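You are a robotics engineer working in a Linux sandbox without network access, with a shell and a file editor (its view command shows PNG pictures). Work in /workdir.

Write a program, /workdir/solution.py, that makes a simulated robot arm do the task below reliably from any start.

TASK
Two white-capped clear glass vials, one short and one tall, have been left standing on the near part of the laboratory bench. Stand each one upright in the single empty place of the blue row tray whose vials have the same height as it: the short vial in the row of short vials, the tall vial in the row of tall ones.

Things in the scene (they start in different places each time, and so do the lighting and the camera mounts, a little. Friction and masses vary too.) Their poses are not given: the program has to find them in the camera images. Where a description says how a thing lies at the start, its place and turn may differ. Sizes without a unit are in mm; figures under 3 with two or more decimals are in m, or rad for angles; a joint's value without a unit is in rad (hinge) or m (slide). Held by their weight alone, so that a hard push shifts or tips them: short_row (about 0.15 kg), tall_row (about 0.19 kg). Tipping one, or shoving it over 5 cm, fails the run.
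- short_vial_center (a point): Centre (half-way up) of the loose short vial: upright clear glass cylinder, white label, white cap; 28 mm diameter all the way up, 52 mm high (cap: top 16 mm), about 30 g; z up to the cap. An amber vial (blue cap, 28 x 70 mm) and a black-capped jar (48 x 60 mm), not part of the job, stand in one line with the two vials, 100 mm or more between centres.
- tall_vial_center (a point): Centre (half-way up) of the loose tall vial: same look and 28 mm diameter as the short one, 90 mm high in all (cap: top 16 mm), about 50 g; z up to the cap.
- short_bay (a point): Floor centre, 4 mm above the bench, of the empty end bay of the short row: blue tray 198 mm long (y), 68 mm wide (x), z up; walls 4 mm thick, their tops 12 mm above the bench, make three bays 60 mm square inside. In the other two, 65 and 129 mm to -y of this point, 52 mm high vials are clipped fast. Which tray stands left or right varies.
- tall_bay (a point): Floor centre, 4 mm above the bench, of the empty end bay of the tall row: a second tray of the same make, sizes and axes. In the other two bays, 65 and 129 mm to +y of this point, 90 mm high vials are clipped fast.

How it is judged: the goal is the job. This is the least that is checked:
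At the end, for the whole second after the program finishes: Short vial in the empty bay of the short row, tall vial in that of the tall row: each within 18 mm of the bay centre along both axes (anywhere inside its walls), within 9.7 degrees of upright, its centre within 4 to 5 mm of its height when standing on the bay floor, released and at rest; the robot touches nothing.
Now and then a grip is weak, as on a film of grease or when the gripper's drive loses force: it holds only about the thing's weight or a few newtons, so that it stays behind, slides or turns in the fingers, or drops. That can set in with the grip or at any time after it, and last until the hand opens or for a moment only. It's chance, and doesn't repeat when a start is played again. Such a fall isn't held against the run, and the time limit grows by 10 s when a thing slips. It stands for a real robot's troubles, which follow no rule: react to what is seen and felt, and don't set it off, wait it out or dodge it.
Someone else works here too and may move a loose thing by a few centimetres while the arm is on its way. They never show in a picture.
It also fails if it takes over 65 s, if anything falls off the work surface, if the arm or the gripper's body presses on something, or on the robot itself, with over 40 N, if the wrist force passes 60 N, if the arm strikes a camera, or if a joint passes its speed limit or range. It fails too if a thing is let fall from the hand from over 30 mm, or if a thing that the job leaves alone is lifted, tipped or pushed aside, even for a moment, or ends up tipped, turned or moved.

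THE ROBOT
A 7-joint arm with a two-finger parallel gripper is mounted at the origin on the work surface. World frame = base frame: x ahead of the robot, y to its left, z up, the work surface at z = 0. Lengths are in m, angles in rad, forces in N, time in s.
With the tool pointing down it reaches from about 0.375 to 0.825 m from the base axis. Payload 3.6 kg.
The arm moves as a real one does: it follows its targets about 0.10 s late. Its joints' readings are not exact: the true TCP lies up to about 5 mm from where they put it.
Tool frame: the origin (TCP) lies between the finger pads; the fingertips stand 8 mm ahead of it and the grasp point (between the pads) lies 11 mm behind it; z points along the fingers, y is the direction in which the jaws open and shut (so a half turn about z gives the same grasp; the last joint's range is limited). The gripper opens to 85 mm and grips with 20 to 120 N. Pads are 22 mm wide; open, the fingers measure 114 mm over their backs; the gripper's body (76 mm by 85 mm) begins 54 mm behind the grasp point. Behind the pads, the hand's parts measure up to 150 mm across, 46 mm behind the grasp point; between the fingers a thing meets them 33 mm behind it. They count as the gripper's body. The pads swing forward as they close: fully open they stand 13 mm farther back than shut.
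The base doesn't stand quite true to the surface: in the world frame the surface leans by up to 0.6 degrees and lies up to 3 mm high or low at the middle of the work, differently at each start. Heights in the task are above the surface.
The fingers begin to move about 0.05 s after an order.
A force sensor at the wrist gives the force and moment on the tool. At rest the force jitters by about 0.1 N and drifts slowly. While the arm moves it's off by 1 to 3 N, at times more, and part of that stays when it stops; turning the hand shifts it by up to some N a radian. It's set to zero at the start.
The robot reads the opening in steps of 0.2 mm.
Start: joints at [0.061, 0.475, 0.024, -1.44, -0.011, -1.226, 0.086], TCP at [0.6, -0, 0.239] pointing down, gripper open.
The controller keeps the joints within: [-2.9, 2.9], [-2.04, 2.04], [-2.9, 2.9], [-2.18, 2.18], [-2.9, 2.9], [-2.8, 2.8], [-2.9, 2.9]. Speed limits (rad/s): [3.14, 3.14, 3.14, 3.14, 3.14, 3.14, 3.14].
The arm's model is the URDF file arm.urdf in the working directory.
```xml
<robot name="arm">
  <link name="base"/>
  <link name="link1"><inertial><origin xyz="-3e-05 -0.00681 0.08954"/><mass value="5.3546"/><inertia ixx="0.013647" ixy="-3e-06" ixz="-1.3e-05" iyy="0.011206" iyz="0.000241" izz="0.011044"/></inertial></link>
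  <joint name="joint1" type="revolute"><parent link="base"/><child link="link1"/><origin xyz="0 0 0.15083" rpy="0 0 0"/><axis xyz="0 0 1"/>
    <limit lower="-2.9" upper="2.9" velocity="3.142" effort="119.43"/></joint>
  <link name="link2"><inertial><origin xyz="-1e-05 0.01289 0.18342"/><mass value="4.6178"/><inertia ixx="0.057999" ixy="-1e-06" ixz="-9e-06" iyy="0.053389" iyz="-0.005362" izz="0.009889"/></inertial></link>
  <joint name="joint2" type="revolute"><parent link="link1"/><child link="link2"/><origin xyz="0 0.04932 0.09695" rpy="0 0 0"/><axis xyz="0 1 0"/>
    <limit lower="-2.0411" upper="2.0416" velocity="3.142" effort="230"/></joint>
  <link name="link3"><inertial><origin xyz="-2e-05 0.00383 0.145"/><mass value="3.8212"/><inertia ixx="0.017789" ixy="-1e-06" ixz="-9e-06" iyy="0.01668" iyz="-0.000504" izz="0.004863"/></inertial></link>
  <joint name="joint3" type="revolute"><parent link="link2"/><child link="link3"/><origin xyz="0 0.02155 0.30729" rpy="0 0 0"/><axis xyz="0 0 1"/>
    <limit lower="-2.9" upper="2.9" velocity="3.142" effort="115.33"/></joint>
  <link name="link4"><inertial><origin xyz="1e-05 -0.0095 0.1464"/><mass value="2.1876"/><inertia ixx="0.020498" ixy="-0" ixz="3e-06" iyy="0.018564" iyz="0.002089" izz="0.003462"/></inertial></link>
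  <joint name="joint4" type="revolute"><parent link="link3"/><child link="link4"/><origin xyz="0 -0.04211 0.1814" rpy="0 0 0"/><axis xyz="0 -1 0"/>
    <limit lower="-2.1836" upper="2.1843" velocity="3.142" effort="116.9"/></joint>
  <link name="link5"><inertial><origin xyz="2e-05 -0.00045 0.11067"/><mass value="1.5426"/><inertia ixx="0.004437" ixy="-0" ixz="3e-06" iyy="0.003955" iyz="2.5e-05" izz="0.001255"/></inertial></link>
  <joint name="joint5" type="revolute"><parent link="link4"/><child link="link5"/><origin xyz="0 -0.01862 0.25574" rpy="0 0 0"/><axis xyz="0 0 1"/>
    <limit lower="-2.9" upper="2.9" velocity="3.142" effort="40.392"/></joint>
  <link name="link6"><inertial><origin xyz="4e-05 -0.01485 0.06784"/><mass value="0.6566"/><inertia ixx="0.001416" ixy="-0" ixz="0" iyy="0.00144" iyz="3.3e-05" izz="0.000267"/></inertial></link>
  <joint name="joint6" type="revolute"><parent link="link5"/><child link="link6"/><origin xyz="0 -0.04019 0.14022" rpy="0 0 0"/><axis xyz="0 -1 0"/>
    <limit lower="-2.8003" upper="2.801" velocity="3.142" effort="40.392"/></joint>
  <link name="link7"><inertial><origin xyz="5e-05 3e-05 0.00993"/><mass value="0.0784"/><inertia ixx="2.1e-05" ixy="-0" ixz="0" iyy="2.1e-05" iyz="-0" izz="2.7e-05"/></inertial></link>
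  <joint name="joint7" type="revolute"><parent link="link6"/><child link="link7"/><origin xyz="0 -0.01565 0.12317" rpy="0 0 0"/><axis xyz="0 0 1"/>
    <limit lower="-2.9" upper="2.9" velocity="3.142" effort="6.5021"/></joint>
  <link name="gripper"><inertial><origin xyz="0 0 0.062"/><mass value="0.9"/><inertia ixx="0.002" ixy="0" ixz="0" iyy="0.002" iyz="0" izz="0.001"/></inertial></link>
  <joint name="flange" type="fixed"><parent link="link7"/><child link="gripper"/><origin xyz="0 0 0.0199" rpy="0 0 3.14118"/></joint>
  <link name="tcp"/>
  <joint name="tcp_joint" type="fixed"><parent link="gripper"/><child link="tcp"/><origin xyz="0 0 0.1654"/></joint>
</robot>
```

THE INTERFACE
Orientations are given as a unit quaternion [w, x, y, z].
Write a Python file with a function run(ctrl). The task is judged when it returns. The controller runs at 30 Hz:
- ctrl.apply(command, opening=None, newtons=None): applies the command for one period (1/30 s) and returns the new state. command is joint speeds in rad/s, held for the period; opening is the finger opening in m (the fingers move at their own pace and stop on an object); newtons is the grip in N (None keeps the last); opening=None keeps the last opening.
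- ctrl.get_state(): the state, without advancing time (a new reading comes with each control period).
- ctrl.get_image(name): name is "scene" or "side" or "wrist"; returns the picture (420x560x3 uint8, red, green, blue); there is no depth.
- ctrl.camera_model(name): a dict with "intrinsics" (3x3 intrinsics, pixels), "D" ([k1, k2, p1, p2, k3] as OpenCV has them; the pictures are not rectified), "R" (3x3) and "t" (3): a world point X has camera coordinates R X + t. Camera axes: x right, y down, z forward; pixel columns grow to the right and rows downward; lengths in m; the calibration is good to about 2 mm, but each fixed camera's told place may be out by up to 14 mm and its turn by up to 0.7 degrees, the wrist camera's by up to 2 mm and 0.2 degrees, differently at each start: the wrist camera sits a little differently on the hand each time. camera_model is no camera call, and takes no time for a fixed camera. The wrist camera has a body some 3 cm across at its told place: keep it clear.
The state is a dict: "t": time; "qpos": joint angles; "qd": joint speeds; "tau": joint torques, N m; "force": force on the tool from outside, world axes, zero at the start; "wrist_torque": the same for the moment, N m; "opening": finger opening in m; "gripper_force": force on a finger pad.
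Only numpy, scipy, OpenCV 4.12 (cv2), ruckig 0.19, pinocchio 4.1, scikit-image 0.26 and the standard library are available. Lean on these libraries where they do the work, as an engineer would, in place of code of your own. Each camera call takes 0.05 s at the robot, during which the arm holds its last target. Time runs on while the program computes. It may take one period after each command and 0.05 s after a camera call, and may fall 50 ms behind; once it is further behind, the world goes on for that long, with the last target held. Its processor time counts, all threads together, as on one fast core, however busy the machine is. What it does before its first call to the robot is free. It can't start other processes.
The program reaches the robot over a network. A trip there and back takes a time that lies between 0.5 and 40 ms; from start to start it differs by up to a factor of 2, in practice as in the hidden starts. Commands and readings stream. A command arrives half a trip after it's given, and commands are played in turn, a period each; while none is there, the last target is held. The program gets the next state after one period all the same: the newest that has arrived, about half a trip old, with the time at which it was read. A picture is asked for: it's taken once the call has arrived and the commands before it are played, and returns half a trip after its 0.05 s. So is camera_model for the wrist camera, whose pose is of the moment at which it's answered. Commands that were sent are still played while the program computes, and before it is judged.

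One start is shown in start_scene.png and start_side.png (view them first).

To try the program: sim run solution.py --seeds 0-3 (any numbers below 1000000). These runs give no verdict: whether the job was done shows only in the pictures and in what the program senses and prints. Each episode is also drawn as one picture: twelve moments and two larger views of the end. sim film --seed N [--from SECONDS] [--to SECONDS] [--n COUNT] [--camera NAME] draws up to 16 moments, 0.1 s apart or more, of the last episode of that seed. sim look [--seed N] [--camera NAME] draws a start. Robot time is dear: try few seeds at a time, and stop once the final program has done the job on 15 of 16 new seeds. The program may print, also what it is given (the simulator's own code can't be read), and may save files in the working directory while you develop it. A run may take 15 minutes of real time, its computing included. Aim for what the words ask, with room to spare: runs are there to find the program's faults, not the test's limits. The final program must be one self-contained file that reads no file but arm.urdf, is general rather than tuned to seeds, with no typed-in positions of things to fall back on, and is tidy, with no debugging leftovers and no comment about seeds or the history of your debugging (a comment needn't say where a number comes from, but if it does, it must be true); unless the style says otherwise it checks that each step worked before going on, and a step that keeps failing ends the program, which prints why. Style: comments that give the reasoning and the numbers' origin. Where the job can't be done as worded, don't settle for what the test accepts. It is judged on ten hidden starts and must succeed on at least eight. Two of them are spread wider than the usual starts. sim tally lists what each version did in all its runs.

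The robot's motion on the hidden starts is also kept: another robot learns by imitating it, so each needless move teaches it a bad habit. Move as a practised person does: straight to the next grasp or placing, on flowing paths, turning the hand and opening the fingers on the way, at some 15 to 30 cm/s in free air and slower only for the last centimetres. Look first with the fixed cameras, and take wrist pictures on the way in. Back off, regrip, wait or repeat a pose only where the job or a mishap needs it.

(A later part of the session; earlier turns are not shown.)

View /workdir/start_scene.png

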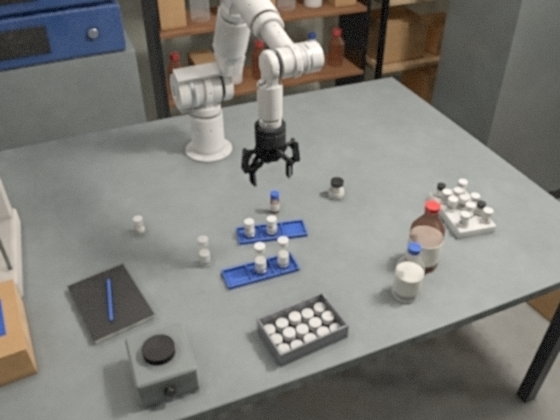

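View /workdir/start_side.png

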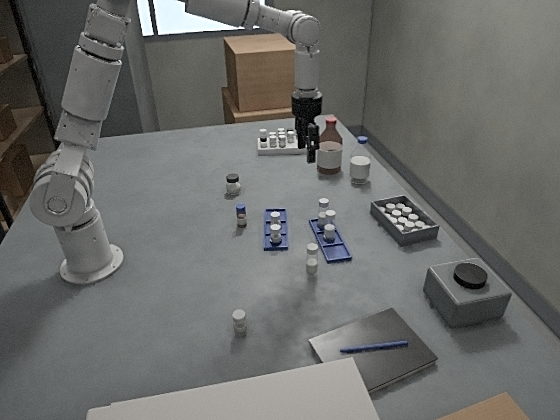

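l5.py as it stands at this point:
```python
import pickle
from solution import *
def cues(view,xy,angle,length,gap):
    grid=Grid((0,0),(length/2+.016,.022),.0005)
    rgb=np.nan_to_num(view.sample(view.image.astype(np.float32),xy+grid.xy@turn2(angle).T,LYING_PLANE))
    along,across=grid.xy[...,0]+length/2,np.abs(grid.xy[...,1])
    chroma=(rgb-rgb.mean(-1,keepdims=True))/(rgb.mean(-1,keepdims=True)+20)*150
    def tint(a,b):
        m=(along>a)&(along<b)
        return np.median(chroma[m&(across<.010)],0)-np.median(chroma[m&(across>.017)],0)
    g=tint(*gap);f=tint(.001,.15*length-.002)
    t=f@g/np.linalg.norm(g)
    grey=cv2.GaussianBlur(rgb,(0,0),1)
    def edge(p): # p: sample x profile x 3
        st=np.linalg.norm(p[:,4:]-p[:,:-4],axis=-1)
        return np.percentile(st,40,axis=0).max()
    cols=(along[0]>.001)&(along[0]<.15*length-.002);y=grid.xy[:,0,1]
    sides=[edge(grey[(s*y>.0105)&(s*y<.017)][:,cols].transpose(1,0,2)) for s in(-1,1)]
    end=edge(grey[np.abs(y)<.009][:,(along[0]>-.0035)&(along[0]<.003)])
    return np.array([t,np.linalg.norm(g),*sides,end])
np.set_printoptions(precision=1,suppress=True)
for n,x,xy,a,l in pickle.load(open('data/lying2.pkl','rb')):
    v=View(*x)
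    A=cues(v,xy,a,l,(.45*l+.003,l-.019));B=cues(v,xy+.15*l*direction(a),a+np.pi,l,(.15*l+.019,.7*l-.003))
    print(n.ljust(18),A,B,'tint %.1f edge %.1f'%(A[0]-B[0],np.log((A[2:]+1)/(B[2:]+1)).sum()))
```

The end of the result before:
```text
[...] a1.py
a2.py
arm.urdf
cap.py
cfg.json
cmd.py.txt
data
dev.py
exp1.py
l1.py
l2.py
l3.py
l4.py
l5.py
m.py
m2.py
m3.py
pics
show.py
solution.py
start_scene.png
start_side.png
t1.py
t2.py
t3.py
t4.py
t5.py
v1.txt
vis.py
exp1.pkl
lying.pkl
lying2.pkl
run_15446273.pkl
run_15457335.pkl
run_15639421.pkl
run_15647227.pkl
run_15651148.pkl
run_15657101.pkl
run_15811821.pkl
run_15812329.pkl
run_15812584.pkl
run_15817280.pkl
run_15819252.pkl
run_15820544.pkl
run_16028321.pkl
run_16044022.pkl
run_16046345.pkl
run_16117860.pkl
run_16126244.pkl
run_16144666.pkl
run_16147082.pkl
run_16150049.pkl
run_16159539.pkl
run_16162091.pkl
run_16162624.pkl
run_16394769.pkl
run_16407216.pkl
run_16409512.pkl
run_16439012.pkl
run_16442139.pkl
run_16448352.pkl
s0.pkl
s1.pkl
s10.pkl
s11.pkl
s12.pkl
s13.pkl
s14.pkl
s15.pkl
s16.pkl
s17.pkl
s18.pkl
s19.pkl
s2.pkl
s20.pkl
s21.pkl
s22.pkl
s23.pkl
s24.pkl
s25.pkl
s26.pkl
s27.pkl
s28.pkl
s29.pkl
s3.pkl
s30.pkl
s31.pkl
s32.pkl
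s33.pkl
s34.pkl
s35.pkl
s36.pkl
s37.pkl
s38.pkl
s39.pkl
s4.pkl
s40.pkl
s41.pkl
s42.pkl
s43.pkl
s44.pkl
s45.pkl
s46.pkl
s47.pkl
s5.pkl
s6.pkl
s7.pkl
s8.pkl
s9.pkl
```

```bash
cd /workdir && sed -n 520,880p solution.py
```

```bash
cd /workdir && sed -n 880,1250p solution.py
```

```bash
cd /workdir && python l5.py; sim tally; cat show.py
```

```text

    def follow_cap(self, vial, view, reach, needed=0.5):
        """Update a standing vial from a close wrist picture; whether its cap was seen."""
        top, seen = find_cap(view, vial.top, reach, self.obstacles(except_for=vial))
        if seen < needed or abs(top[2] - vial.top[2]) > 0.012:
            return False
        vial.xy, vial.floor = top[:2], top[2] - HEIGHT[vial.kind]
        return True

    def follow_tray(self, kind, view):
        """Update a tray from a wrist picture: by its rim, or by its middle vial if its ends are hidden."""
        tray = self.trays[kind]
        self.trays[kind] = refind_tray(view, tray)
        if self.trays[kind] is None:
            top, seen = find_cap(view, np.r_[tray.centre, self.level + BAY_FLOOR + HEIGHT[kind]], BAY_PITCH / 2)
            self.trays[kind] = Tray(top[:2], tray.angle) if seen > 0.65 else tray

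    def follow_lying(self, vial, view):
        xy, angle, score = find_lying(view, vial.kind, vial.xy, 0.14, self.obstacles(except_for=vial))
        if score < 0.48:
            return False
        vial.xy, vial.lying = xy, angle
        return True

    def vacant(self, vial, outermost, ruled_out=()):
        """The cells within reach that nothing else is known to stand on."""
        radius = distance(self.grid.xy, (0, 0))
        cells = (radius > REACH[0] - 0.05) & (radius < outermost)
        for thing in self.obstacles(vial) + [Thing(xy, 0.02, 1.0) for xy in ruled_out]:
            if thing.top > WALL_TOP:
                cells &= distance(self.grid.xy, thing.xy) > thing.radius + VIAL_RADIUS
        return cells

    def best_standing(self, vial, views, ruled_out=()):
        return self.grid.peak(self.caps(views, HEIGHT[vial.kind]) * self.vacant(vial, NEAR_BENCH, ruled_out))

    def likeliest_place(self, vial, views, ruled_out):
        """Where on the whole bench a lost vial seems to stand or lie, by all three cameras."""
        standing, standing_score = self.best_standing(vial, views, ruled_out)
        white = mean_of_seen([whiteness(view, self.grid, self.obstacles(vial)) for view in views])
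        lying, _, lying_score = match_lying(white, self.grid, vial.kind, np.radians(np.arange(0, 360, 20)),
                                            self.vacant(vial, REACH[1] + 0.02, ruled_out))
        # In trials a real vial scored about 0.85 standing or 0.5 lying, and chance up to 0.7 or 0.2.
        return standing if standing_score > lying_score + 0.35 else lying

    def on_a_tray(self, xy, margin=0.0):
        return any(tray.distance_to(xy) <= margin for tray in self.trays.values())

    def in_its_bay(self, vial):
        tray = self.trays[vial.kind]
        return np.abs((vial.xy - tray.bay()) @ turn2(tray.angle)).max() < BAY_PLAY + 0.003

    def loose(self, except_for):
        """The loose things, which must not even be brushed."""
        return self.others + [Thing(v.xy, VIAL_RADIUS, v.top[2]) for v in self.vials.values() if v is not except_for]

    def obstacles(self, except_for=None):
        things = self.loose(except_for)
        for kind, tray in self.trays.items():
            things += [Thing(tray.bay(i), VIAL_RADIUS, BAY_FLOOR + HEIGHT[kind]) for i in (-1, 0)]
            things += [Thing(tray.centre + arm, 0.002, WALL_TOP) for arm in tray.outline()[0][::2]]
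        return things


# ------------------------------------------------------------------------------------ the hand

def hand_rotation(yaw, lean):
    """Tool axes in the world. Positive lean points the fingers back, away from the camera's side."""
    return pin.rpy.rpyToMatrix(np.pi, lean, yaw)


@dataclass
class Load:
    """A vial in the hand, in the tool frame."""
    vial: Vial
    foot: np.ndarray
    axis: np.ndarray  # from foot to cap


def hand_boxes(opening, load=None):
    """Boxes (low corner, high corner) in the tool frame around the parts of the hand, from the
    task's sizes, and around the two ends of its load."""
    fingers, knuckles = opening / 2 + 0.0145, max(opening / 2 + 0.033, 0.064)
    boxes = [[(-0.012, -fingers, -0.030), (0.012, fingers, FINGERTIP)],
             [(-0.020, -knuckles, -0.100), (0.020, knuckles, -0.030)],
             [(-0.043, -0.043, -0.300), (0.043, 0.043, -0.065)],
             [(0.060, -0.030, -0.155), (0.100, 0.010, -0.115)]]  # the wrist camera
    if load:
        for along in (VIAL_RADIUS, HEIGHT[load.vial.kind] - VIAL_RADIUS):
            centre = load.foot + along * load.axis
            boxes.append([centre - VIAL_RADIUS, centre + VIAL_RADIUS])
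    return np.array(boxes)


def box_corners(boxes):
    return np.stack([boxes[:, choice, range(3)] for choice in product((0, 1), repeat=3)], axis=1)


def crowding(pose, boxes, things):
    """0 when the hand has 25 mm of room all round, rising to 1 and more where it would touch."""
    rotation, position = hand_rotation(*pose[3:]), np.asarray(pose[:3])
    near = [t for t in things if distance(t.xy, position) < 0.3]
    cost = 0.0
    if near:
        # Each thing is tested at points around its top and half way up.
        rim = direction(np.linspace(0, 2 * np.pi, 10, endpoint=False)).T
        shape = np.array([[*spoke, level] for level in (0.5, 1) for spoke in rim])
        size = np.array([[t.radius, t.radius, t.top] for t in near])
        points = np.array([[*t.xy, 0] for t in near])[:, None] + size[:, None] * shape
        local = ((points - position) @ rotation)[:, :, None]
        gap = np.linalg.norm(np.maximum(np.maximum(boxes[:, 0] - local, local - boxes[:, 1]), 0), axis=-1).min((1, 2))
        # Tray walls are below the fingertips, where 10 mm is room enough.
        cost = np.max(np.clip(1 - gap / np.where(size[:, 2] > WALL_TOP, 0.025, 0.010), 0, 1) ** 2)
    # The bottles and boxes beyond the arm's reach are not mapped, so the hand keeps inside it.
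    corners = box_corners(boxes) @ rotation.T + position
    beyond = max(distance(corners, (0, 0)).max() - REACH[1], np.abs(corners[..., 1]).max() - BENCH_HALF_WIDTH)
    return cost + 0.6 * np.clip(beyond / 0.04 + 0.5, 0, 1) ** 2


def heights_needed(start, goal, boxes, things, side_room, headroom):
    """For a straight flight: the distances at which parts of the hand come near a thing, and the
    TCP heights that clear it there."""
    corners = np.concatenate([box_corners(boxes) @ hand_rotation(0, lean).T
                              for lean in np.linspace(start[4], goal[4], 3)])
    reach, drop = distance(corners, (0, 0)).max(1), -corners[..., 2].min(1)
    length = distance(goal, start)
    heading = (goal[:2] - start[:2]) / max(length, 1e-6)
    offset = np.array([t.xy for t in things]) - start[:2]
    along = np.clip(offset @ heading, 0, length)
    aside = distance(offset - along[:, None] * heading, (0, 0))[:, None]
    within = np.array([t.radius for t in things])[:, None] + reach + side_room
    first = np.maximum(along[:, None] - np.sqrt(np.maximum(within ** 2 - aside ** 2, 0)), 0)
    height = np.array([t.top for t in things])[:, None] + drop + headroom
    return np.r_[0, first[aside < within]], np.r_[drop.max() + headroom, height[aside < within]]


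# ------------------------------------------------------------------------------------- the arm

class Glide:
    """A jerk-limited move of a few coordinates whose goal may change at any time."""

    def __init__(self, position, acceleration):
        count = len(position)
        self.otg, self.input, self.output = Ruckig(count, PERIOD), InputParameter(count), OutputParameter(count)
        self.input.max_acceleration = acceleration
        self.input.max_jerk = [a / RAMP for a in acceleration]
        self.input.synchronization = Synchronization.Phase
        self.input.max_velocity = [1.0] * count
        self.reset(position)

    def reset(self, position):
        self.input.current_position = self.input.target_position = list(position)
        self.input.current_velocity = self.input.current_acceleration = [0.0] * len(position)
        self.input.target_velocity = [0.0] * len(position)
        self.time_left = 0.0

    @property
    def position(self):
        return np.array(self.input.current_position)

    @property
    def goal(self):
        return np.array(self.input.target_position)

    @property
    def speed(self):
        return np.array(self.input.current_velocity)

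    def aim(self, goal, speed, end_speed=0.0):
        self.input.target_position, self.input.max_velocity = list(goal), list(speed)
        self.input.target_velocity = [end_speed] * len(goal)
        self.time_left = np.inf

    def ahead(self, seconds):
        return np.array(self.output.trajectory.at_time(self.output.time + min(seconds, self.time_left))[0])

    def advance(self):
        self.otg.update(self.input, self.output)
        self.output.pass_to_input(self.input)
        self.time_left = max(self.output.trajectory.duration - self.output.time, 0.0)


class Arm:
    """Moves the hand. Level travel and height glide separately, so that overlapping them in time
    rounds the corners of the path."""

    def __init__(self, ctrl, model):
        self.ctrl, self.model, self.data = ctrl, model, model.createData()
        self.tcp = model.getFrameId("tcp")
        self.state = ctrl.get_state()
        self.q = np.array(self.state["qpos"])
        self.home, self.wanted = self.q.copy(), self.q.copy()
        frame = self.frame(self.q)
        self.camera = ctrl.camera_model("wrist")
        self.mount = pin.SE3(np.array(self.camera["R"]), np.array(self.camera["t"])) * frame
        x, y, z = frame.translation
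        yaw = np.arctan2(frame.rotation[1, 0], frame.rotation[0, 0])
        self.level = Glide([x, y, yaw, 0.0], [LEVEL_ACCELERATION, LEVEL_ACCELERATION, 4.0, 3.0])
        self.lift = Glide([z], [LIFT_ACCELERATION])
        self.askew = pin.log3(frame.rotation @ hand_rotation(yaw, 0).T)
        self.offset, self.offset_weight = np.zeros(7), np.full(7, 4.0)
        self.sent = [(self.state["t"], *self.q)]
        self.opening = self.state["opening"]

    def frame(self, q):
        pin.framesForwardKinematics(self.model, self.data, np.asarray(q))
        return self.data.oMf[self.tcp].copy()

    @property
    def pose(self):
        """The pose being commanded; the arm is about 0.1 s behind it."""
        return np.insert(self.level.position, 2, self.lift.position)

    @property
    def position(self):
        return self.frame(self.state["qpos"]).translation

    def aim_level(self, pose):
        # The axes move in step, so limiting the faster one limits the speed along the line.
        way = np.abs(pose[:2] - self.pose[:2]) + 1e-6
        speed = max(LEVEL_SPEED * way.max() / np.hypot(*way), np.abs(self.level.speed[:2]).max())
        # Turning a leaning hand swings the whole wrist about, which asks more of the joints.
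        leaning = max(abs(pose[4]), abs(self.pose[4])) > 0.1
        self.level.aim(np.delete(pose, 2), [speed, speed, 1.1 if leaning else 1.7, 1.0])

    def aim_height(self, z, speed=LIFT_SPEED, end_speed=0.0):
        self.lift.aim([z], [speed], end_speed)

    @staticmethod
    def easing(position):
        """A small outward tilt of the hand close to the base, where the elbow would reach its limit.

        From the URDF: the wrist is 0.308 m up the tool, which for an upright hand is 0.06 m more than
        the shoulder's height, and it can come within 0.44 m of the shoulder with the elbow 0.06 rad
        short of its limit."""
        radius = np.hypot(*position[:2])
        short = np.sqrt(max(0.44 ** 2 - (position[2] + 0.06) ** 2, 0)) - radius
        tilt = 0.005 * np.logaddexp(0, short / 0.005) / 0.308 * 1.1
        return min(tilt, 0.25) * np.array([-position[1], position[0], 0]) / radius

    def solve(self, q, position, rotation):
        """Two damped Newton steps to the pose; the spare joint drifts back to the start posture."""
        rotation = pin.exp3(self.easing(position)) @ rotation
        for _ in range(2):
            frame = self.frame(q)
            J = pin.computeFrameJacobian(self.model, self.data, q, self.tcp, pin.LOCAL_WORLD_ALIGNED)
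            inverse = J.T @ np.linalg.inv(J @ J.T + 1e-5 * np.eye(6))
            error = np.r_[position - frame.translation, pin.log3(rotation @ frame.rotation.T)]
            step = inverse @ error
            pull = np.zeros(7)
            pull[2] = (self.home[2] - q[2]) * min(3 * np.abs(step).max(), 0.1)
            q = q + step + pull - inverse @ J @ pull
        return q

    def can_reach(self, goal, via=None):
        """Whether the joints stay inside their ranges on the way to a pose."""
        q, start = self.wanted, self.pose
        limit = self.model.upperPositionLimit - 0.035
        limit[5] = 2.1  # folded further, the camera could meet the forearm
        for end in [goal] if via is None else [via, goal]:
            for pose in np.linspace(start, end, 3 + int(np.max(np.abs(end - start) * [25, 25, 25, 3, 3])))[1:]:
                q = self.solve(q, pose[:3], hand_rotation(*pose[3:]))
            start = end
            if np.any(np.abs(q) > limit) or np.linalg.norm(self.frame(q).translation - end[:3]) > 0.002:
                return False
        return True

    def tick(self):
        self.level.advance()
        self.lift.advance()
        self.askew *= 0.85
        pose = self.pose
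        self.wanted = self.solve(self.wanted, pose[:3], pin.exp3(self.askew) @ hand_rotation(*pose[3:]))
        q = np.clip(self.wanted - self.offset, self.model.lowerPositionLimit + 0.025,
                    self.model.upperPositionLimit - 0.025)
        velocity = (q - self.q) / PERIOD
        velocity /= max(1.0, np.abs(velocity).max() / 2.4)  # three quarters of the joints' limit
        self.q = self.q + velocity * PERIOD
        self.state = self.ctrl.apply(velocity, opening=self.opening, newtons=GRIP_FORCE)

        # The readings settle a steady few mrad from the summed commands, some 3 mm at the hand. A
        # running mean learns this, mostly while a joint is slow, when its lag does not matter.
        self.sent = self.sent[-9:] + [(self.state["t"], *self.q)]
        times, *joints = np.transpose(self.sent)
        due = np.array([np.interp(self.state["t"] - ARM_LAG, times, joint) for joint in joints])
        weight = 1 / (1 + ((np.abs(velocity) + np.abs(self.state["qd"])) / 0.2) ** 2)
        self.offset_weight += weight
        self.offset += weight / self.offset_weight * (self.state["qpos"] - due - self.offset)

    def wait(self, seconds):
        for _ in range(round(seconds / PERIOD)):
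            self.tick()

    def finish(self):
        while self.level.time_left or self.lift.time_left:
            self.tick()

    def stop_descent(self):
        """Take back the 0.1 s by which the target has run ahead into whatever was touched."""
        self.lift.reset([self.position[2] + 0.0005])

    def brake(self):
        pose = self.pose
        coast = self.level.speed * (np.hypot(*self.level.speed[:2]) / LEVEL_ACCELERATION + RAMP) / 2
        self.aim_level(pose + np.insert(coast, 2, 0))
        self.lift.reset([pose[2]])

    def look(self):
        """A wrist picture, and the TCP's frame when it was taken: at the start of the camera call."""
        before = self.state
        image = self.ctrl.get_image("wrist")
        self.state = after = self.ctrl.get_state()
        since = max(after["t"] - CAMERA_CALL - before["t"], 0.0)
        frame = self.frame(np.array(before["qpos"]) + min(since, ARM_LAG) * np.array(before["qd"]))
        self.sent.append((after["t"], *self.sent[-1][1:]))
        camera = self.mount * frame.inverse()
        return View(image, {**self.camera, "R": camera.rotation, "t": camera.translation}), frame


# ------------------------------------------------------------------------------------- the job

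class Job:
    def __init__(self, ctrl, model):
        self.ctrl = ctrl
        self.fixed = {name: View(ctrl.get_image(name), ctrl.camera_model(name)) for name in ("scene", "side")}
        self.arm = Arm(ctrl, model)
        self.bench = Bench(list(self.fixed.values()), self.arm.look()[0])
        self.load = None

    def run(self):
        for vial in self.order():
            self.deliver(vial)
        self.arm.finish()

    def order(self):
        """A vial that was seen clearly goes first; otherwise the order with the shorter way."""
        def cost(vials):
            stops = [self.arm.pose[:2]] + [xy for v in vials for xy in (v.xy, self.bench.trays[v.kind].bay())]
            return vials[0].score < CLEARLY_SEEN, np.linalg.norm(np.diff(stops, axis=0), axis=1).sum()

        return min(permutations(self.bench.vials.values()), key=cost)

    def deliver(self, vial):
        for _ in range(ATTEMPTS):
            try:
                if vial.lost:
                    self.search(vial)
                if vial.lying is None:
                    self.take_standing(vial)
                else:
                    self.take_lying(vial)
                self.put_in_bay(vial)
                return
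            except Mishap as mishap:
                print(f"The {vial.kind} vial: {mishap}.")
                self.arm.brake()
                if self.load:
                    self.put_down_here()
        raise Failure(f"the {vial.kind} vial was not placed in {ATTEMPTS} attempts")

    # Moves that all the steps share.
```

```text
    # Moves that all the steps share.

    def tick(self):
        """One period of motion, feeling whether the vial is still between the pads."""
        self.arm.tick()
        if self.load and self.arm.state["opening"] < HOLDING[0]:
            self.load.vial.xy, self.load = self.arm.position[:2], None
            self.arm.opening = OPEN_TO_TAKE
            raise Mishap("it slipped out of the fingers")

    def fly(self, goal, things, hover=0.0):
        """Up, over and down in one sweep, to just above everything at the goal. Returns as the level
        travel ends, while the hand is still coming down, so that a descent can follow without a stop."""
        arm = self.arm
        boxes = hand_boxes(2 * VIAL_RADIUS if self.load else arm.opening, self.load)
        far = distance(goal, arm.pose) > 0.05 or not np.allclose(goal[3:], arm.pose[3:], atol=0.2)
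        gaps, heights = heights_needed(arm.pose, goal, boxes, things, *(ROOM_IN_FLIGHT if far else ROOM_NEAR_GOAL))
        last_gaps, last_heights = heights_needed(goal, arm.pose, boxes, things, *ROOM_NEAR_GOAL)
        hover = max(hover, last_heights[last_gaps < 0.005].max())
        cruise = max(heights.max(), hover + (0.030 if far else 0.0))

        climbing = arm.pose[2] < cruise
        if climbing:
            arm.aim_height(cruise)
            self.tick()
            # Level travel starts as soon as the rise will be ahead of it at every obstacle; it takes
            # over 0.2 s to cover its first 5 mm.
            while any(arm.lift.ahead(gap / LEVEL_SPEED + 0.2)[0] < height - 0.010
                      for gap, height in zip(gaps, heights)):
                self.tick()
        arm.aim_level(goal)
        self.tick()
        if not climbing:
            slope = (arm.pose[2] - cruise) / max(arm.level.time_left - 0.3, 0.1)
            arm.aim_height(cruise, np.clip(slope, 0.05, LIFT_SPEED))

        # Likewise the descent starts as soon as the hand will be past each obstacle in time.
        def too_soon(gap, height):
            fall = (arm.pose[2] - height) / LIFT_SPEED + 0.2
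            return distance(arm.level.ahead(max(fall, 0)), goal) > gap + 0.001

        limits = [(0.0, hover)] + [limit for limit in zip(last_gaps, last_heights) if limit[1] > hover]
        while arm.level.time_left and any(too_soon(*limit) for limit in limits):
            self.tick()
        arm.aim_height(hover)
        self.tick()
        while arm.level.time_left > 0.2 or arm.lift.time_left > 0.45:
            self.tick()

    def home_in(self, place, lean, opening, things, observe, hover=0.0):
        """Fly to above the TCP position `place(rotation)`; returns the pose to go down to.

        On the way in, `observe(view, frame)` updates what the place rests on from a wrist picture.
        Up to 10 mm is corrected during the descent. If someone has moved the thing further, the
        hand goes over to its new place and looks again."""
        arm = self.arm
        for _ in range(3):
            flown = self.roomy_pose(place, lean, opening, things)
            self.fly(flown, things, hover)
            if not observe(*arm.look()):
                arm.finish()  # a finger may have been in the way
                if not observe(*arm.look()):
                    raise Mishap("it is not where it was seen")
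            goal = np.r_[place(hand_rotation(*flown[3:])), flown[3:]]
            if distance(goal, flown) < 0.010:
                arm.aim_level(goal)
                return goal
        raise Mishap("its place keeps changing")

    def descend(self, z, end_speed=0.0):
        arm = self.arm
        arm.aim_height(z, end_speed=end_speed)
        while arm.lift.time_left > PERIOD:
            self.tick()
            if arm.state["force"][2] > BUMP_FORCE:
                arm.stop_descent()
                return False
        return True

    def touch_down(self, z, doubt):
        """Go down to about height z, creeping through the doubtful part; whether something was felt."""
        arm = self.arm
        if arm.pose[2] > z + doubt + 0.003 and not self.descend(z + doubt, -TOUCH_SPEED):
            return True
        arm.aim_height(z - doubt, TOUCH_SPEED)
        forces = [arm.state["force"][2]]
        while arm.lift.time_left or len(forces) < 6:
            self.tick()
            forces.append(arm.state["force"][2])
            if forces[-1] - np.median(forces) > TOUCH_FORCE:
                arm.stop_descent()
                return True
        return False

    def grip(self):
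        arm = self.arm
        arm.opening = 0.0
        for _ in range(45):
            before = arm.state["opening"]
            arm.tick()
            if before < HOLDING[0] or (before < HOLDING[1] and before - arm.state["opening"] < 0.0005):
                break
        if not HOLDING[0] < arm.state["opening"] < HOLDING[1]:
            arm.opening = OPEN_TO_TAKE
            raise Mishap("the fingers did not close on it")

    def let_go(self):
        self.load = None
        self.arm.opening = OPEN_TO_LEAVE
        for _ in range(45):
            self.arm.tick()
            if self.arm.state["opening"] > HOLDING[1]:
                return
        raise Failure("the fingers do not open")

    def roomy_pose(self, place, lean, opening, things):
        """The hand's pose for the TCP position `place(rotation)`. A standing vial is round, so the
        hand turns only as far as it must to clear the neighbours."""
        boxes = hand_boxes(opening)
        best, best_cost = None, np.inf
        for turn in sorted(np.radians(np.arange(-180, 181, 10)), key=abs):
            cost = 0.04 * abs(turn)
            if cost >= best_cost:
                break
            yaw = self.arm.level.goal[2] + turn
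            pose = np.r_[place(hand_rotation(yaw, lean)), yaw, lean]
            cost += crowding(pose, boxes, things)
            if cost < best_cost and self.arm.can_reach(pose):
                best, best_cost = pose, cost
        if best is None:
            raise Failure("the arm cannot reach the place")
        return best

    # Taking a vial and putting it down.

    def take_standing(self, vial):
        arm, bench = self.arm, self.bench
        arm.opening = OPEN_TO_TAKE
        vial.lost = True  # should anything go wrong from here on
        goal = self.home_in(lambda _: vial.top - [0, 0, TOP_ABOVE_TCP], 0.0, OPEN_TO_TAKE, bench.obstacles(vial),
                            observe=lambda view, _: bench.follow_cap(vial, view, 0.06),
                            hover=vial.top[2] + FINGERTIP + 0.015)
        for _ in range(3):
            if not self.descend(goal[2]):
                raise Mishap("the hand met something on the way down to it")
            self.grip()
            self.load = Load(vial, np.array([0, 0, HEIGHT[vial.kind] - TOP_ABOVE_TCP]), np.array([0, 0, -1.0]))
            view, frame = arm.look()
            self.measure_load(view, frame)
            self.place_unclear(vial, view)
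            vial.floor = arm.position[2] - self.load.foot[2]
            if not bench.on_a_tray(vial.xy):
                bench.level = vial.floor
            vial.lost = False  # one that stays behind now is still standing here
            if self.lift_off():
                vial.lost = True
                return
            print(f"The {vial.kind} vial: the grip is weak, so it is set down and gripped again.")
            arm.brake()
            self.put_down_here()
            if arm.position[2] > vial.top[2] - 0.005:
                raise Mishap("it slid out of the fingers")
            vial.lost = True
        raise Mishap("the grip stays weak")

    def place_unclear(self, held, wrist):
        """The hand may have hidden the other vial at the start. It is elsewhere now, so look again."""
        held.score = 1.0
        for vial in self.bench.vials.values():
            if vial.score < CLEARLY_SEEN:
                xy, score = self.bench.best_standing(vial, [*self.fixed_views(), wrist])
                if score > vial.score:
                    vial.xy, vial.score = xy, score

    def fixed_views(self):
        return [view.again(self.ctrl.get_image(name)) for name, view in self.fixed.items()]

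    def lift_off(self):
        """Start lifting straight up; whether the vial comes along, by pad force and by sight."""
        arm = self.arm
        start, foot = arm.position[2], self.load.foot[2]
        arm.aim_height(start + 0.08)
        while arm.position[2] < start + 0.008:
            self.tick()
            if arm.state["gripper_force"] < GRIP_FORCE / 3:
                return False
        self.measure_load(*arm.look())
        return self.load.foot[2] < foot + 0.005

    def measure_load(self, view, frame):
        """See how far a vial held by the cap hangs below the TCP, as it may slide between the pads."""
        load = self.load
        if load.axis[2] > -0.99:
            return
        fits = [find_cap(view, frame.translation + [0, 0, TOP_ABOVE_TCP - slide], 0.008)
                for slide in np.arange(0, 0.033, 0.008)]
        top, seen = max(fits, key=lambda fit: fit[1])
        if seen > 0.45:
            load.foot[2] = frame.translation[2] - top[2] + HEIGHT[load.vial.kind]

    def height_to_rest(self, floor):
        """The TCP height at which the load's foot touches that floor, whether it stands or lies."""
        rotation = hand_rotation(*self.arm.pose[3:])
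        return floor - (rotation @ self.load.foot)[2] + VIAL_RADIUS * np.hypot(*(rotation @ self.load.axis)[:2])

    def put_down_here(self):
        """Lower the load onto whatever is under it, and let go."""
        self.measure_load(*self.arm.look())
        try:
            self.touch_down(self.height_to_rest(self.load.vial.floor), 0.006)
        except Mishap:
            return
        self.load.vial.xy = self.arm.position[:2]
        self.let_go()

    def put_in_bay(self, vial):
        arm, load, trays = self.arm, self.load, self.bench.trays
        things = self.bench.obstacles(except_for=vial)
        floor = self.bench.level + BAY_FLOOR
        lean = np.arctan2(-load.axis[0], -load.axis[2])  # at which the vial is upright

        def place(rotation):
            return np.r_[trays[vial.kind].bay(), floor] - rotation @ load.foot

        def observe(view, frame):
            self.measure_load(view, frame)
            if lean <= 0:  # leaning the other way, the camera's view is too slanted to be of use
                self.bench.follow_tray(vial.kind, view)
            return True

        goal = self.home_in(place, lean, OPEN_TO_LEAVE, things, observe)
        # No floor is felt if a weak grip lets the vial slide up instead; it stands there all the same.
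        self.touch_down(goal[2], 0.012 if lean else 0.007)
        vial.xy, vial.floor, vial.lying = trays[vial.kind].bay(), floor, None
        self.let_go()

        arm.aim_height(vial.top[2] + 0.060)
        while arm.position[2] < vial.top[2] + 0.010:
            arm.tick()
        if lean or not self.bench.follow_cap(vial, arm.look()[0], 0.025):
            self.look_from_above(vial.xy, vial.top[2] + 0.070)
            if not self.bench.follow_cap(vial, arm.look()[0], 0.025):
                raise Mishap("it is not seen standing in its bay")
        if not self.bench.in_its_bay(vial):
            raise Mishap("it stands outside its bay")

    # Mishaps.

    def look_from_above(self, xy, z):
        """Stop over a place with the hand upright and 3 cm back, which keeps the fingers out of the way."""
        arm = self.arm
        xy = xy * np.clip(np.linalg.norm(xy), REACH[0] + 0.03, REACH[1] - 0.03) / np.linalg.norm(xy)
        goal = self.roomy_pose(lambda rotation: np.r_[xy, z] - 0.03 * rotation[:, 0], 0.0, arm.opening, [])
        self.fly(goal, self.bench.obstacles(), hover=z)
        arm.finish()
        arm.wait(ARM_LAG)

    def search(self, vial):
        """Find a vial again, standing or lying, and wait until it is still."""
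        arm, bench = self.arm, self.bench
        arm.opening = OPEN_TO_TAKE
        vial.floor, vial.lying = bench.level, None
        watched, ruled_out = np.full(2, np.inf), []
        for _ in range(14):
            if distance(vial.xy, watched) > 0.05:
                watched = vial.xy
                self.look_from_above(watched, 0.15)
            else:
                arm.wait(0.3)
            view, before = arm.look()[0], vial.xy
            if bench.follow_cap(vial, view, 0.07, needed=0.62):
                vial.lying = None
                if distance(vial.xy, before) < 0.004:
                    return
            elif bench.follow_lying(vial, view):
                if distance(vial.xy, before) < 0.0035 and distance(vial.xy, watched) <= 0.05:
                    return
            else:
                vial.xy = bench.likeliest_place(vial, [*self.fixed_views(), view], ruled_out)
                if distance(vial.xy, watched) <= 0.05:
                    ruled_out.append(vial.xy)
        raise Failure(f"the {vial.kind} vial is not to be found at rest within reach")

    def lying_grasp(self, kind, xy, heading, leans, things, via=None):
        """The least crowded reachable pose that takes a lying vial, and its crowding.

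        Upright, the pads take its middle. Leaning, the hand is over the cap end, so that a quarter
        turn about the jaw axis stands the vial up with the hand still above it."""
        options = []
        for lean, half_turns in product(leans, range(-3, 4)):
            yaw = heading % (2 * np.pi) + half_turns * np.pi
            if lean and (lean > 0) != (half_turns % 2 == 0):
                continue
            # The pads' lowest edge goes 4 mm above the bench, 10 mm below the vial's axis.
            along = 0.22 * HEIGHT[kind] - 0.004 if lean else 0.0
            edge = np.r_[xy + along * direction(heading), self.bench.level + 0.004]
            pose = np.r_[edge - hand_rotation(yaw, lean) @ [0.011 * np.sign(lean), 0, FINGERTIP], yaw, lean]
            # Leaning forwards now leaves the camera on the upper side at the bay.
            effort = 0.02 * abs(yaw - self.arm.pose[3]) + 0.05 * (lean < 0)
            options.append((crowding(pose, hand_boxes(OPEN_TO_LEAVE), things), effort, pose))
        for crowded, _, pose in sorted(options, key=lambda option: option[0] + option[1]):
            if self.arm.can_reach(pose, via):
                return pose, crowded
        return None, np.inf

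    def grip_lying(self, vial, goal, things):
        arm = self.arm
        arm.opening = OPEN_TO_LEAVE
        self.fly(goal, things, hover=goal[2] + 0.040)
        # The fingertips may land on a tray wall. They then rise a little, as they swing forward to close.
        if self.touch_down(goal[2] + 0.008, 0.008):
            arm.aim_height(arm.pose[2] + 0.002)
            arm.finish()
        self.grip()
        axis = np.r_[direction(vial.lying), 0]
        foot = np.r_[vial.xy, self.bench.level + VIAL_RADIUS] - HEIGHT[vial.kind] / 2 * axis
        rotation = hand_rotation(*goal[3:])
        self.load = Load(vial, (foot - arm.position) @ rotation, axis @ rotation)

    def take_lying(self, vial):
        """Take a lying vial with the hand leaning. Where there is no room or reach for that, it is
        first laid on open bench."""
        things = self.bench.obstacles(except_for=vial)
        for _ in range(3):
            goal, crowded = self.lying_grasp(vial.kind, vial.xy, vial.lying, (LEAN, -LEAN), things)
            if crowded < 0.3 and not self.bench.on_a_tray(vial.xy, VIAL_RADIUS - 0.005):
                return self.grip_lying(vial, goal, things)
            goal, crowded = self.lying_grasp(vial.kind, vial.xy, vial.lying, (0.0,), self.bench.loose(vial))
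            if crowded > 0.9:
                raise Failure(f"the {vial.kind} vial lies where the hand cannot get at it")
            self.grip_lying(vial, goal, things)
            goal = self.open_place(vial, things)
            self.fly(goal, things)
            self.touch_down(self.height_to_rest(self.bench.level) + 0.002, 0.010)
            vial.xy = goal[:2]
            self.let_go()
            self.search(vial)
            if vial.lying is None:
                return self.take_standing(vial)
        raise Mishap("it does not stay where it is laid")

    def open_place(self, vial, things):
        """The nearest pose at which to lay the load so that a leaning hand can take it."""
        pose = self.arm.pose
        spots = [radius * direction(bearing) for radius in np.arange(REACH[0] + 0.05, REACH[1] - 0.15, 0.04)
                 for bearing in np.radians(np.arange(-30, 31, 6))]
        spots = [xy for xy in spots if min(distance(t.xy, xy) - t.radius for t in things) > 0.075
                 and not self.bench.on_a_tray(xy)]
        turns = np.radians(np.arange(-180, 181, 30))
        for xy, turn in sorted(product(spots, turns), key=lambda o: distance(o[0], pose) + 0.05 * abs(o[1])):
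            # A leaning wrist must stay well out from the base, so the cap may not point at it.
            if direction(vial.lying + turn) @ xy < 0:
                continue
            goal = np.r_[xy, pose[2], pose[3] + turn, 0]
            if self.arm.can_reach(goal) and self.lying_grasp(vial.kind, xy, vial.lying + turn, (LEAN, -LEAN),
                                                              things, via=goal)[1] < 0.05:
                return goal
        raise Failure("there is no open bench on which to lay the vial")


def run(ctrl):
    model = pin.buildModelFromUrdf("arm.urdf")
    try:
        Job(ctrl, model).run()
        print("Both vials stand in their bays.")
    except Failure as failure:
        print(f"Stopped: {failure}.")
```

```text
short 4            [-1.7  4.1 99.9 16.  35.2] [-0.1  4.1  6.6  7.9 14.4] tint -1.6 edge 4.1
short 5            [ -0.9   4.3 103.   19.7  26.3] [ 0.1  4.3 15.4  5.7 13.4] tint -1.1 edge 3.6
short 8            [ 26.6  14.8  25.6 117.4  69.3] [ 1.2 15.1 35.1  3.5  3.1] tint 25.4 edge 5.8
short 13           [-2.3  4.1 77.3 15.1 35.6] [-0.1  4.   8.6  6.  13.6] tint -2.2 edge 3.9
short 14           [ -2.5   4.3 117.6  16.2  31.2] [-0.2  4.3  8.4  6.1 10.4] tint -2.2 edge 4.4
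short 19           [-0.   0.8 54.9 30.  34.2] [0.4 0.8 5.  4.8 6.6] tint -0.4 edge 5.5
short 20           [ 0.7  0.9 49.3 35.6 94.9] [-0.1  0.9  5.8  6.3 10. ] tint 0.8 edge 5.8
short 21           [ 0.7  0.8 59.4 30.6 96.3] [-0.1  0.8  4.4  5.4 11.2] tint 0.8 edge 6.1
short 22           [ 0.2  0.4 38.5 54.  30.1] [-0.1  0.4 12.3 11.1  3.8] tint 0.3 edge 4.5
short 23           [ 0.3  0.3 40.3 57.6 30.9] [-0.2  0.3 11.9 15.2  4.5] tint 0.4 edge 4.2
short 27           [ 4.3  4.9 10.5 59.3 16.7] [-0.   4.8  5.7  7.6  4.4] tint 4.3 edge 3.7
short 28           [ 4.4  5.1 17.7 38.  53.7] [-0.1  5.1  4.4  7.3  5.9] tint 4.4 edge 4.8
short 29           [ 2.   3.8  9.  14.1 14.8] [ 0.   3.9 16.7 20.  23.8] tint 1.9 edge -1.4
short 30           [ 2.   3.6  8.4 17.6 14.3] [-0.1  3.7 15.1 20.5 21.1] tint 2.1 edge -1.0
tall 15811821 6    [ 6.   5.6 42.5 11.5 23.6] [-0.3  5.5 30.9  3.1  4.5] tint 6.3 edge 2.9
tall 15651148 13   [ 2.1  3.1 23.4 17.9 13.1] [ 0.   3.1  3.5  3.7 12.1] tint 2.1 edge 3.2
tall 15647227 5    [-1.7  1.8  2.5 23.2  4.6] [-0.6  1.7 14.   5.9 16.1] tint -1.1 edge -1.3
tall 15647227 11   [ 1.3  3.6 18.2 18.  22.9] [  0.3   3.6   4.5 107.9  11.7] tint 1.0 edge 0.1
tall 16046345 15   [ 3.4  5.5 10.1 20.4 14.1] [-0.2  5.5 34.   3.5 11.8] tint 3.6 edge 0.6
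tall 16046345 17   [ 2.4  5.4 20.8 18.7 13.7] [-0.1  5.4 14.9 12.1 12.4] tint 2.5 edge 0.8
tall 16046345 25   [ -1.6  27.4  14.6   5.  139.3] [ 0.1 27.3  2.8  3.5  4.6] tint -1.7 edge 4.9
tall 16044022 9    [ 1.3  1.1 15.9 52.5 18.9] [0.1 1.1 3.2 3.5 4.7] tint 1.2 edge 5.1
tall 16044022 10   [ 1.4  1.2 16.4 40.5 20.5] [0.  1.2 2.  3.6 2.7] tint 1.4 edge 5.7
tall 16044022 19   [24.9 25.1  4.5 19.4 31.3] [-0.  22.7  4.9  3.   2.6] tint 24.9 edge 3.7
tall 16409512 7    [ 2.5  3.  15.2  6.9 52.6] [-0.2  3.   2.9  5.9  5.4] tint 2.7 edge 3.7
tall 16409512 8    [ 2.2  3.  16.3 12.9 21.6] [-0.2  3.   3.5  2.7  4.5] tint 2.4 edge 4.1
tall 16409512 12   [ 2.9  3.9 23.  22.1 22.9] [-0.2  3.9 30.5  8.3 27.4] tint 3.1 edge 0.5
tall 16442139 12   [ 2.4  3.  15.1 11.  12.1] [-0.   3.   4.4  4.7  2.2] tint 2.4 edge 3.3
tall 16442139 14   [ 2.8  3.3 15.1 25.2 23.8] [-0.   3.3  6.4  8.1  5. ] tint 2.8 edge 3.3
tall 16448352 9    [ 2.3  2.8 19.8 26.9 10. ] [-0.2  2.8  3.3  8.3  9.7] tint 2.5 edge 2.7
tall 16448352 11   [ 2.3  2.7 19.4 32.   9. ] [0.2 2.7 7.5 9.7 9.4] tint 2.2 edge 2.0
version 1, cap.py: 48 runs, on seeds 0-23,100-123; peak wrist force 0 N, highest fall 0 mm, largest shift of a thing to be left alone 0 mm
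version 2, exp1.py: 1 runs, on seeds 2; peak wrist force 21 N, highest fall 0 mm, largest shift of a thing to be left alone 0 mm
version 3, dev.py: 23 runs, on seeds 0-14; peak wrist force 21 N, highest fall 97 mm, largest shift of a thing to be left alone 0 mm
version 4, dev.py: 7 runs, on seeds 15-21; peak wrist force 64 N, highest fall 72 mm, largest shift of a thing to be left alone 0 mm
The program as it stands hasn't run.
import sys,pickle
from solution import *
np.set_printoptions(precision=1,suppress=True,linewidth=200)
d=pickle.load(open(f'data/run_{sys.argv[1]}.pkl','rb'))
m=pin.buildModelFromUrdf('arm.urdf');D=m.createData();F=m.getFrameId('tcp')
def fk(q): pin.framesForwardKinematics(m,D,q);return D.oMf[F].copy()
T=np.array([s['t'] for s,_,_ in d['L']]);X=np.array([fk(s['qpos']).translation for s,_,_ in d['L']])
if len(sys.argv)>2:
    for (s,v,o),x in zip(d['L'],X):
        if float(sys.argv[2])<s['t']<float(sys.argv[3]): print('%.2f'%s['t'],x*1e3,s['force'],'%.1f %.1f'%(s['opening']*1e3,s['gripper_force']),o)
ims=[v[0][...,::-1].copy() for v in d['V'][2:]][:23]+[e[...,::-1] for e in d['end'][:1]]; ims+=[ims[0]*0]*(-len(ims)%4)
o=np.vstack([np.hstack(ims[r:r+4]) for r in range(0,len(ims),4)]);o=cv2.resize(o,None,fx=.8,fy=.8,interpolation=cv2.INTER_AREA)
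pl=np.full((360,o.shape[1],3),255,np.uint8);sx=o.shape[1]/(T[-1]+.1)
V=np.gradient(X,T,axis=0)
def line(y,c): cv2.polylines(pl,[np.c_[T*sx,350-y*1000].astype(np.int32)],False,c,1,cv2.LINE_AA)
line(np.linalg.norm(V,axis=1),(0,0,0));line(np.hypot(V[:,0],V[:,1]),(0,160,0));line(X[:,2],(255,0,0));line(np.array([s['opening'] for s,_,_ in d['L']]),(0,0,255))
for n,s in d['P']: cv2.line(pl,(int(s['t']*sx),0),(int(s['t']*sx),20),(0,0,0))
for t in range(int(T[-1])+1): cv2.putText(pl,str(t),(int(t*sx),358),0,.4,(0,0,0))
cv2.imwrite('pics/z.png',np.vstack([pl,o]))
```

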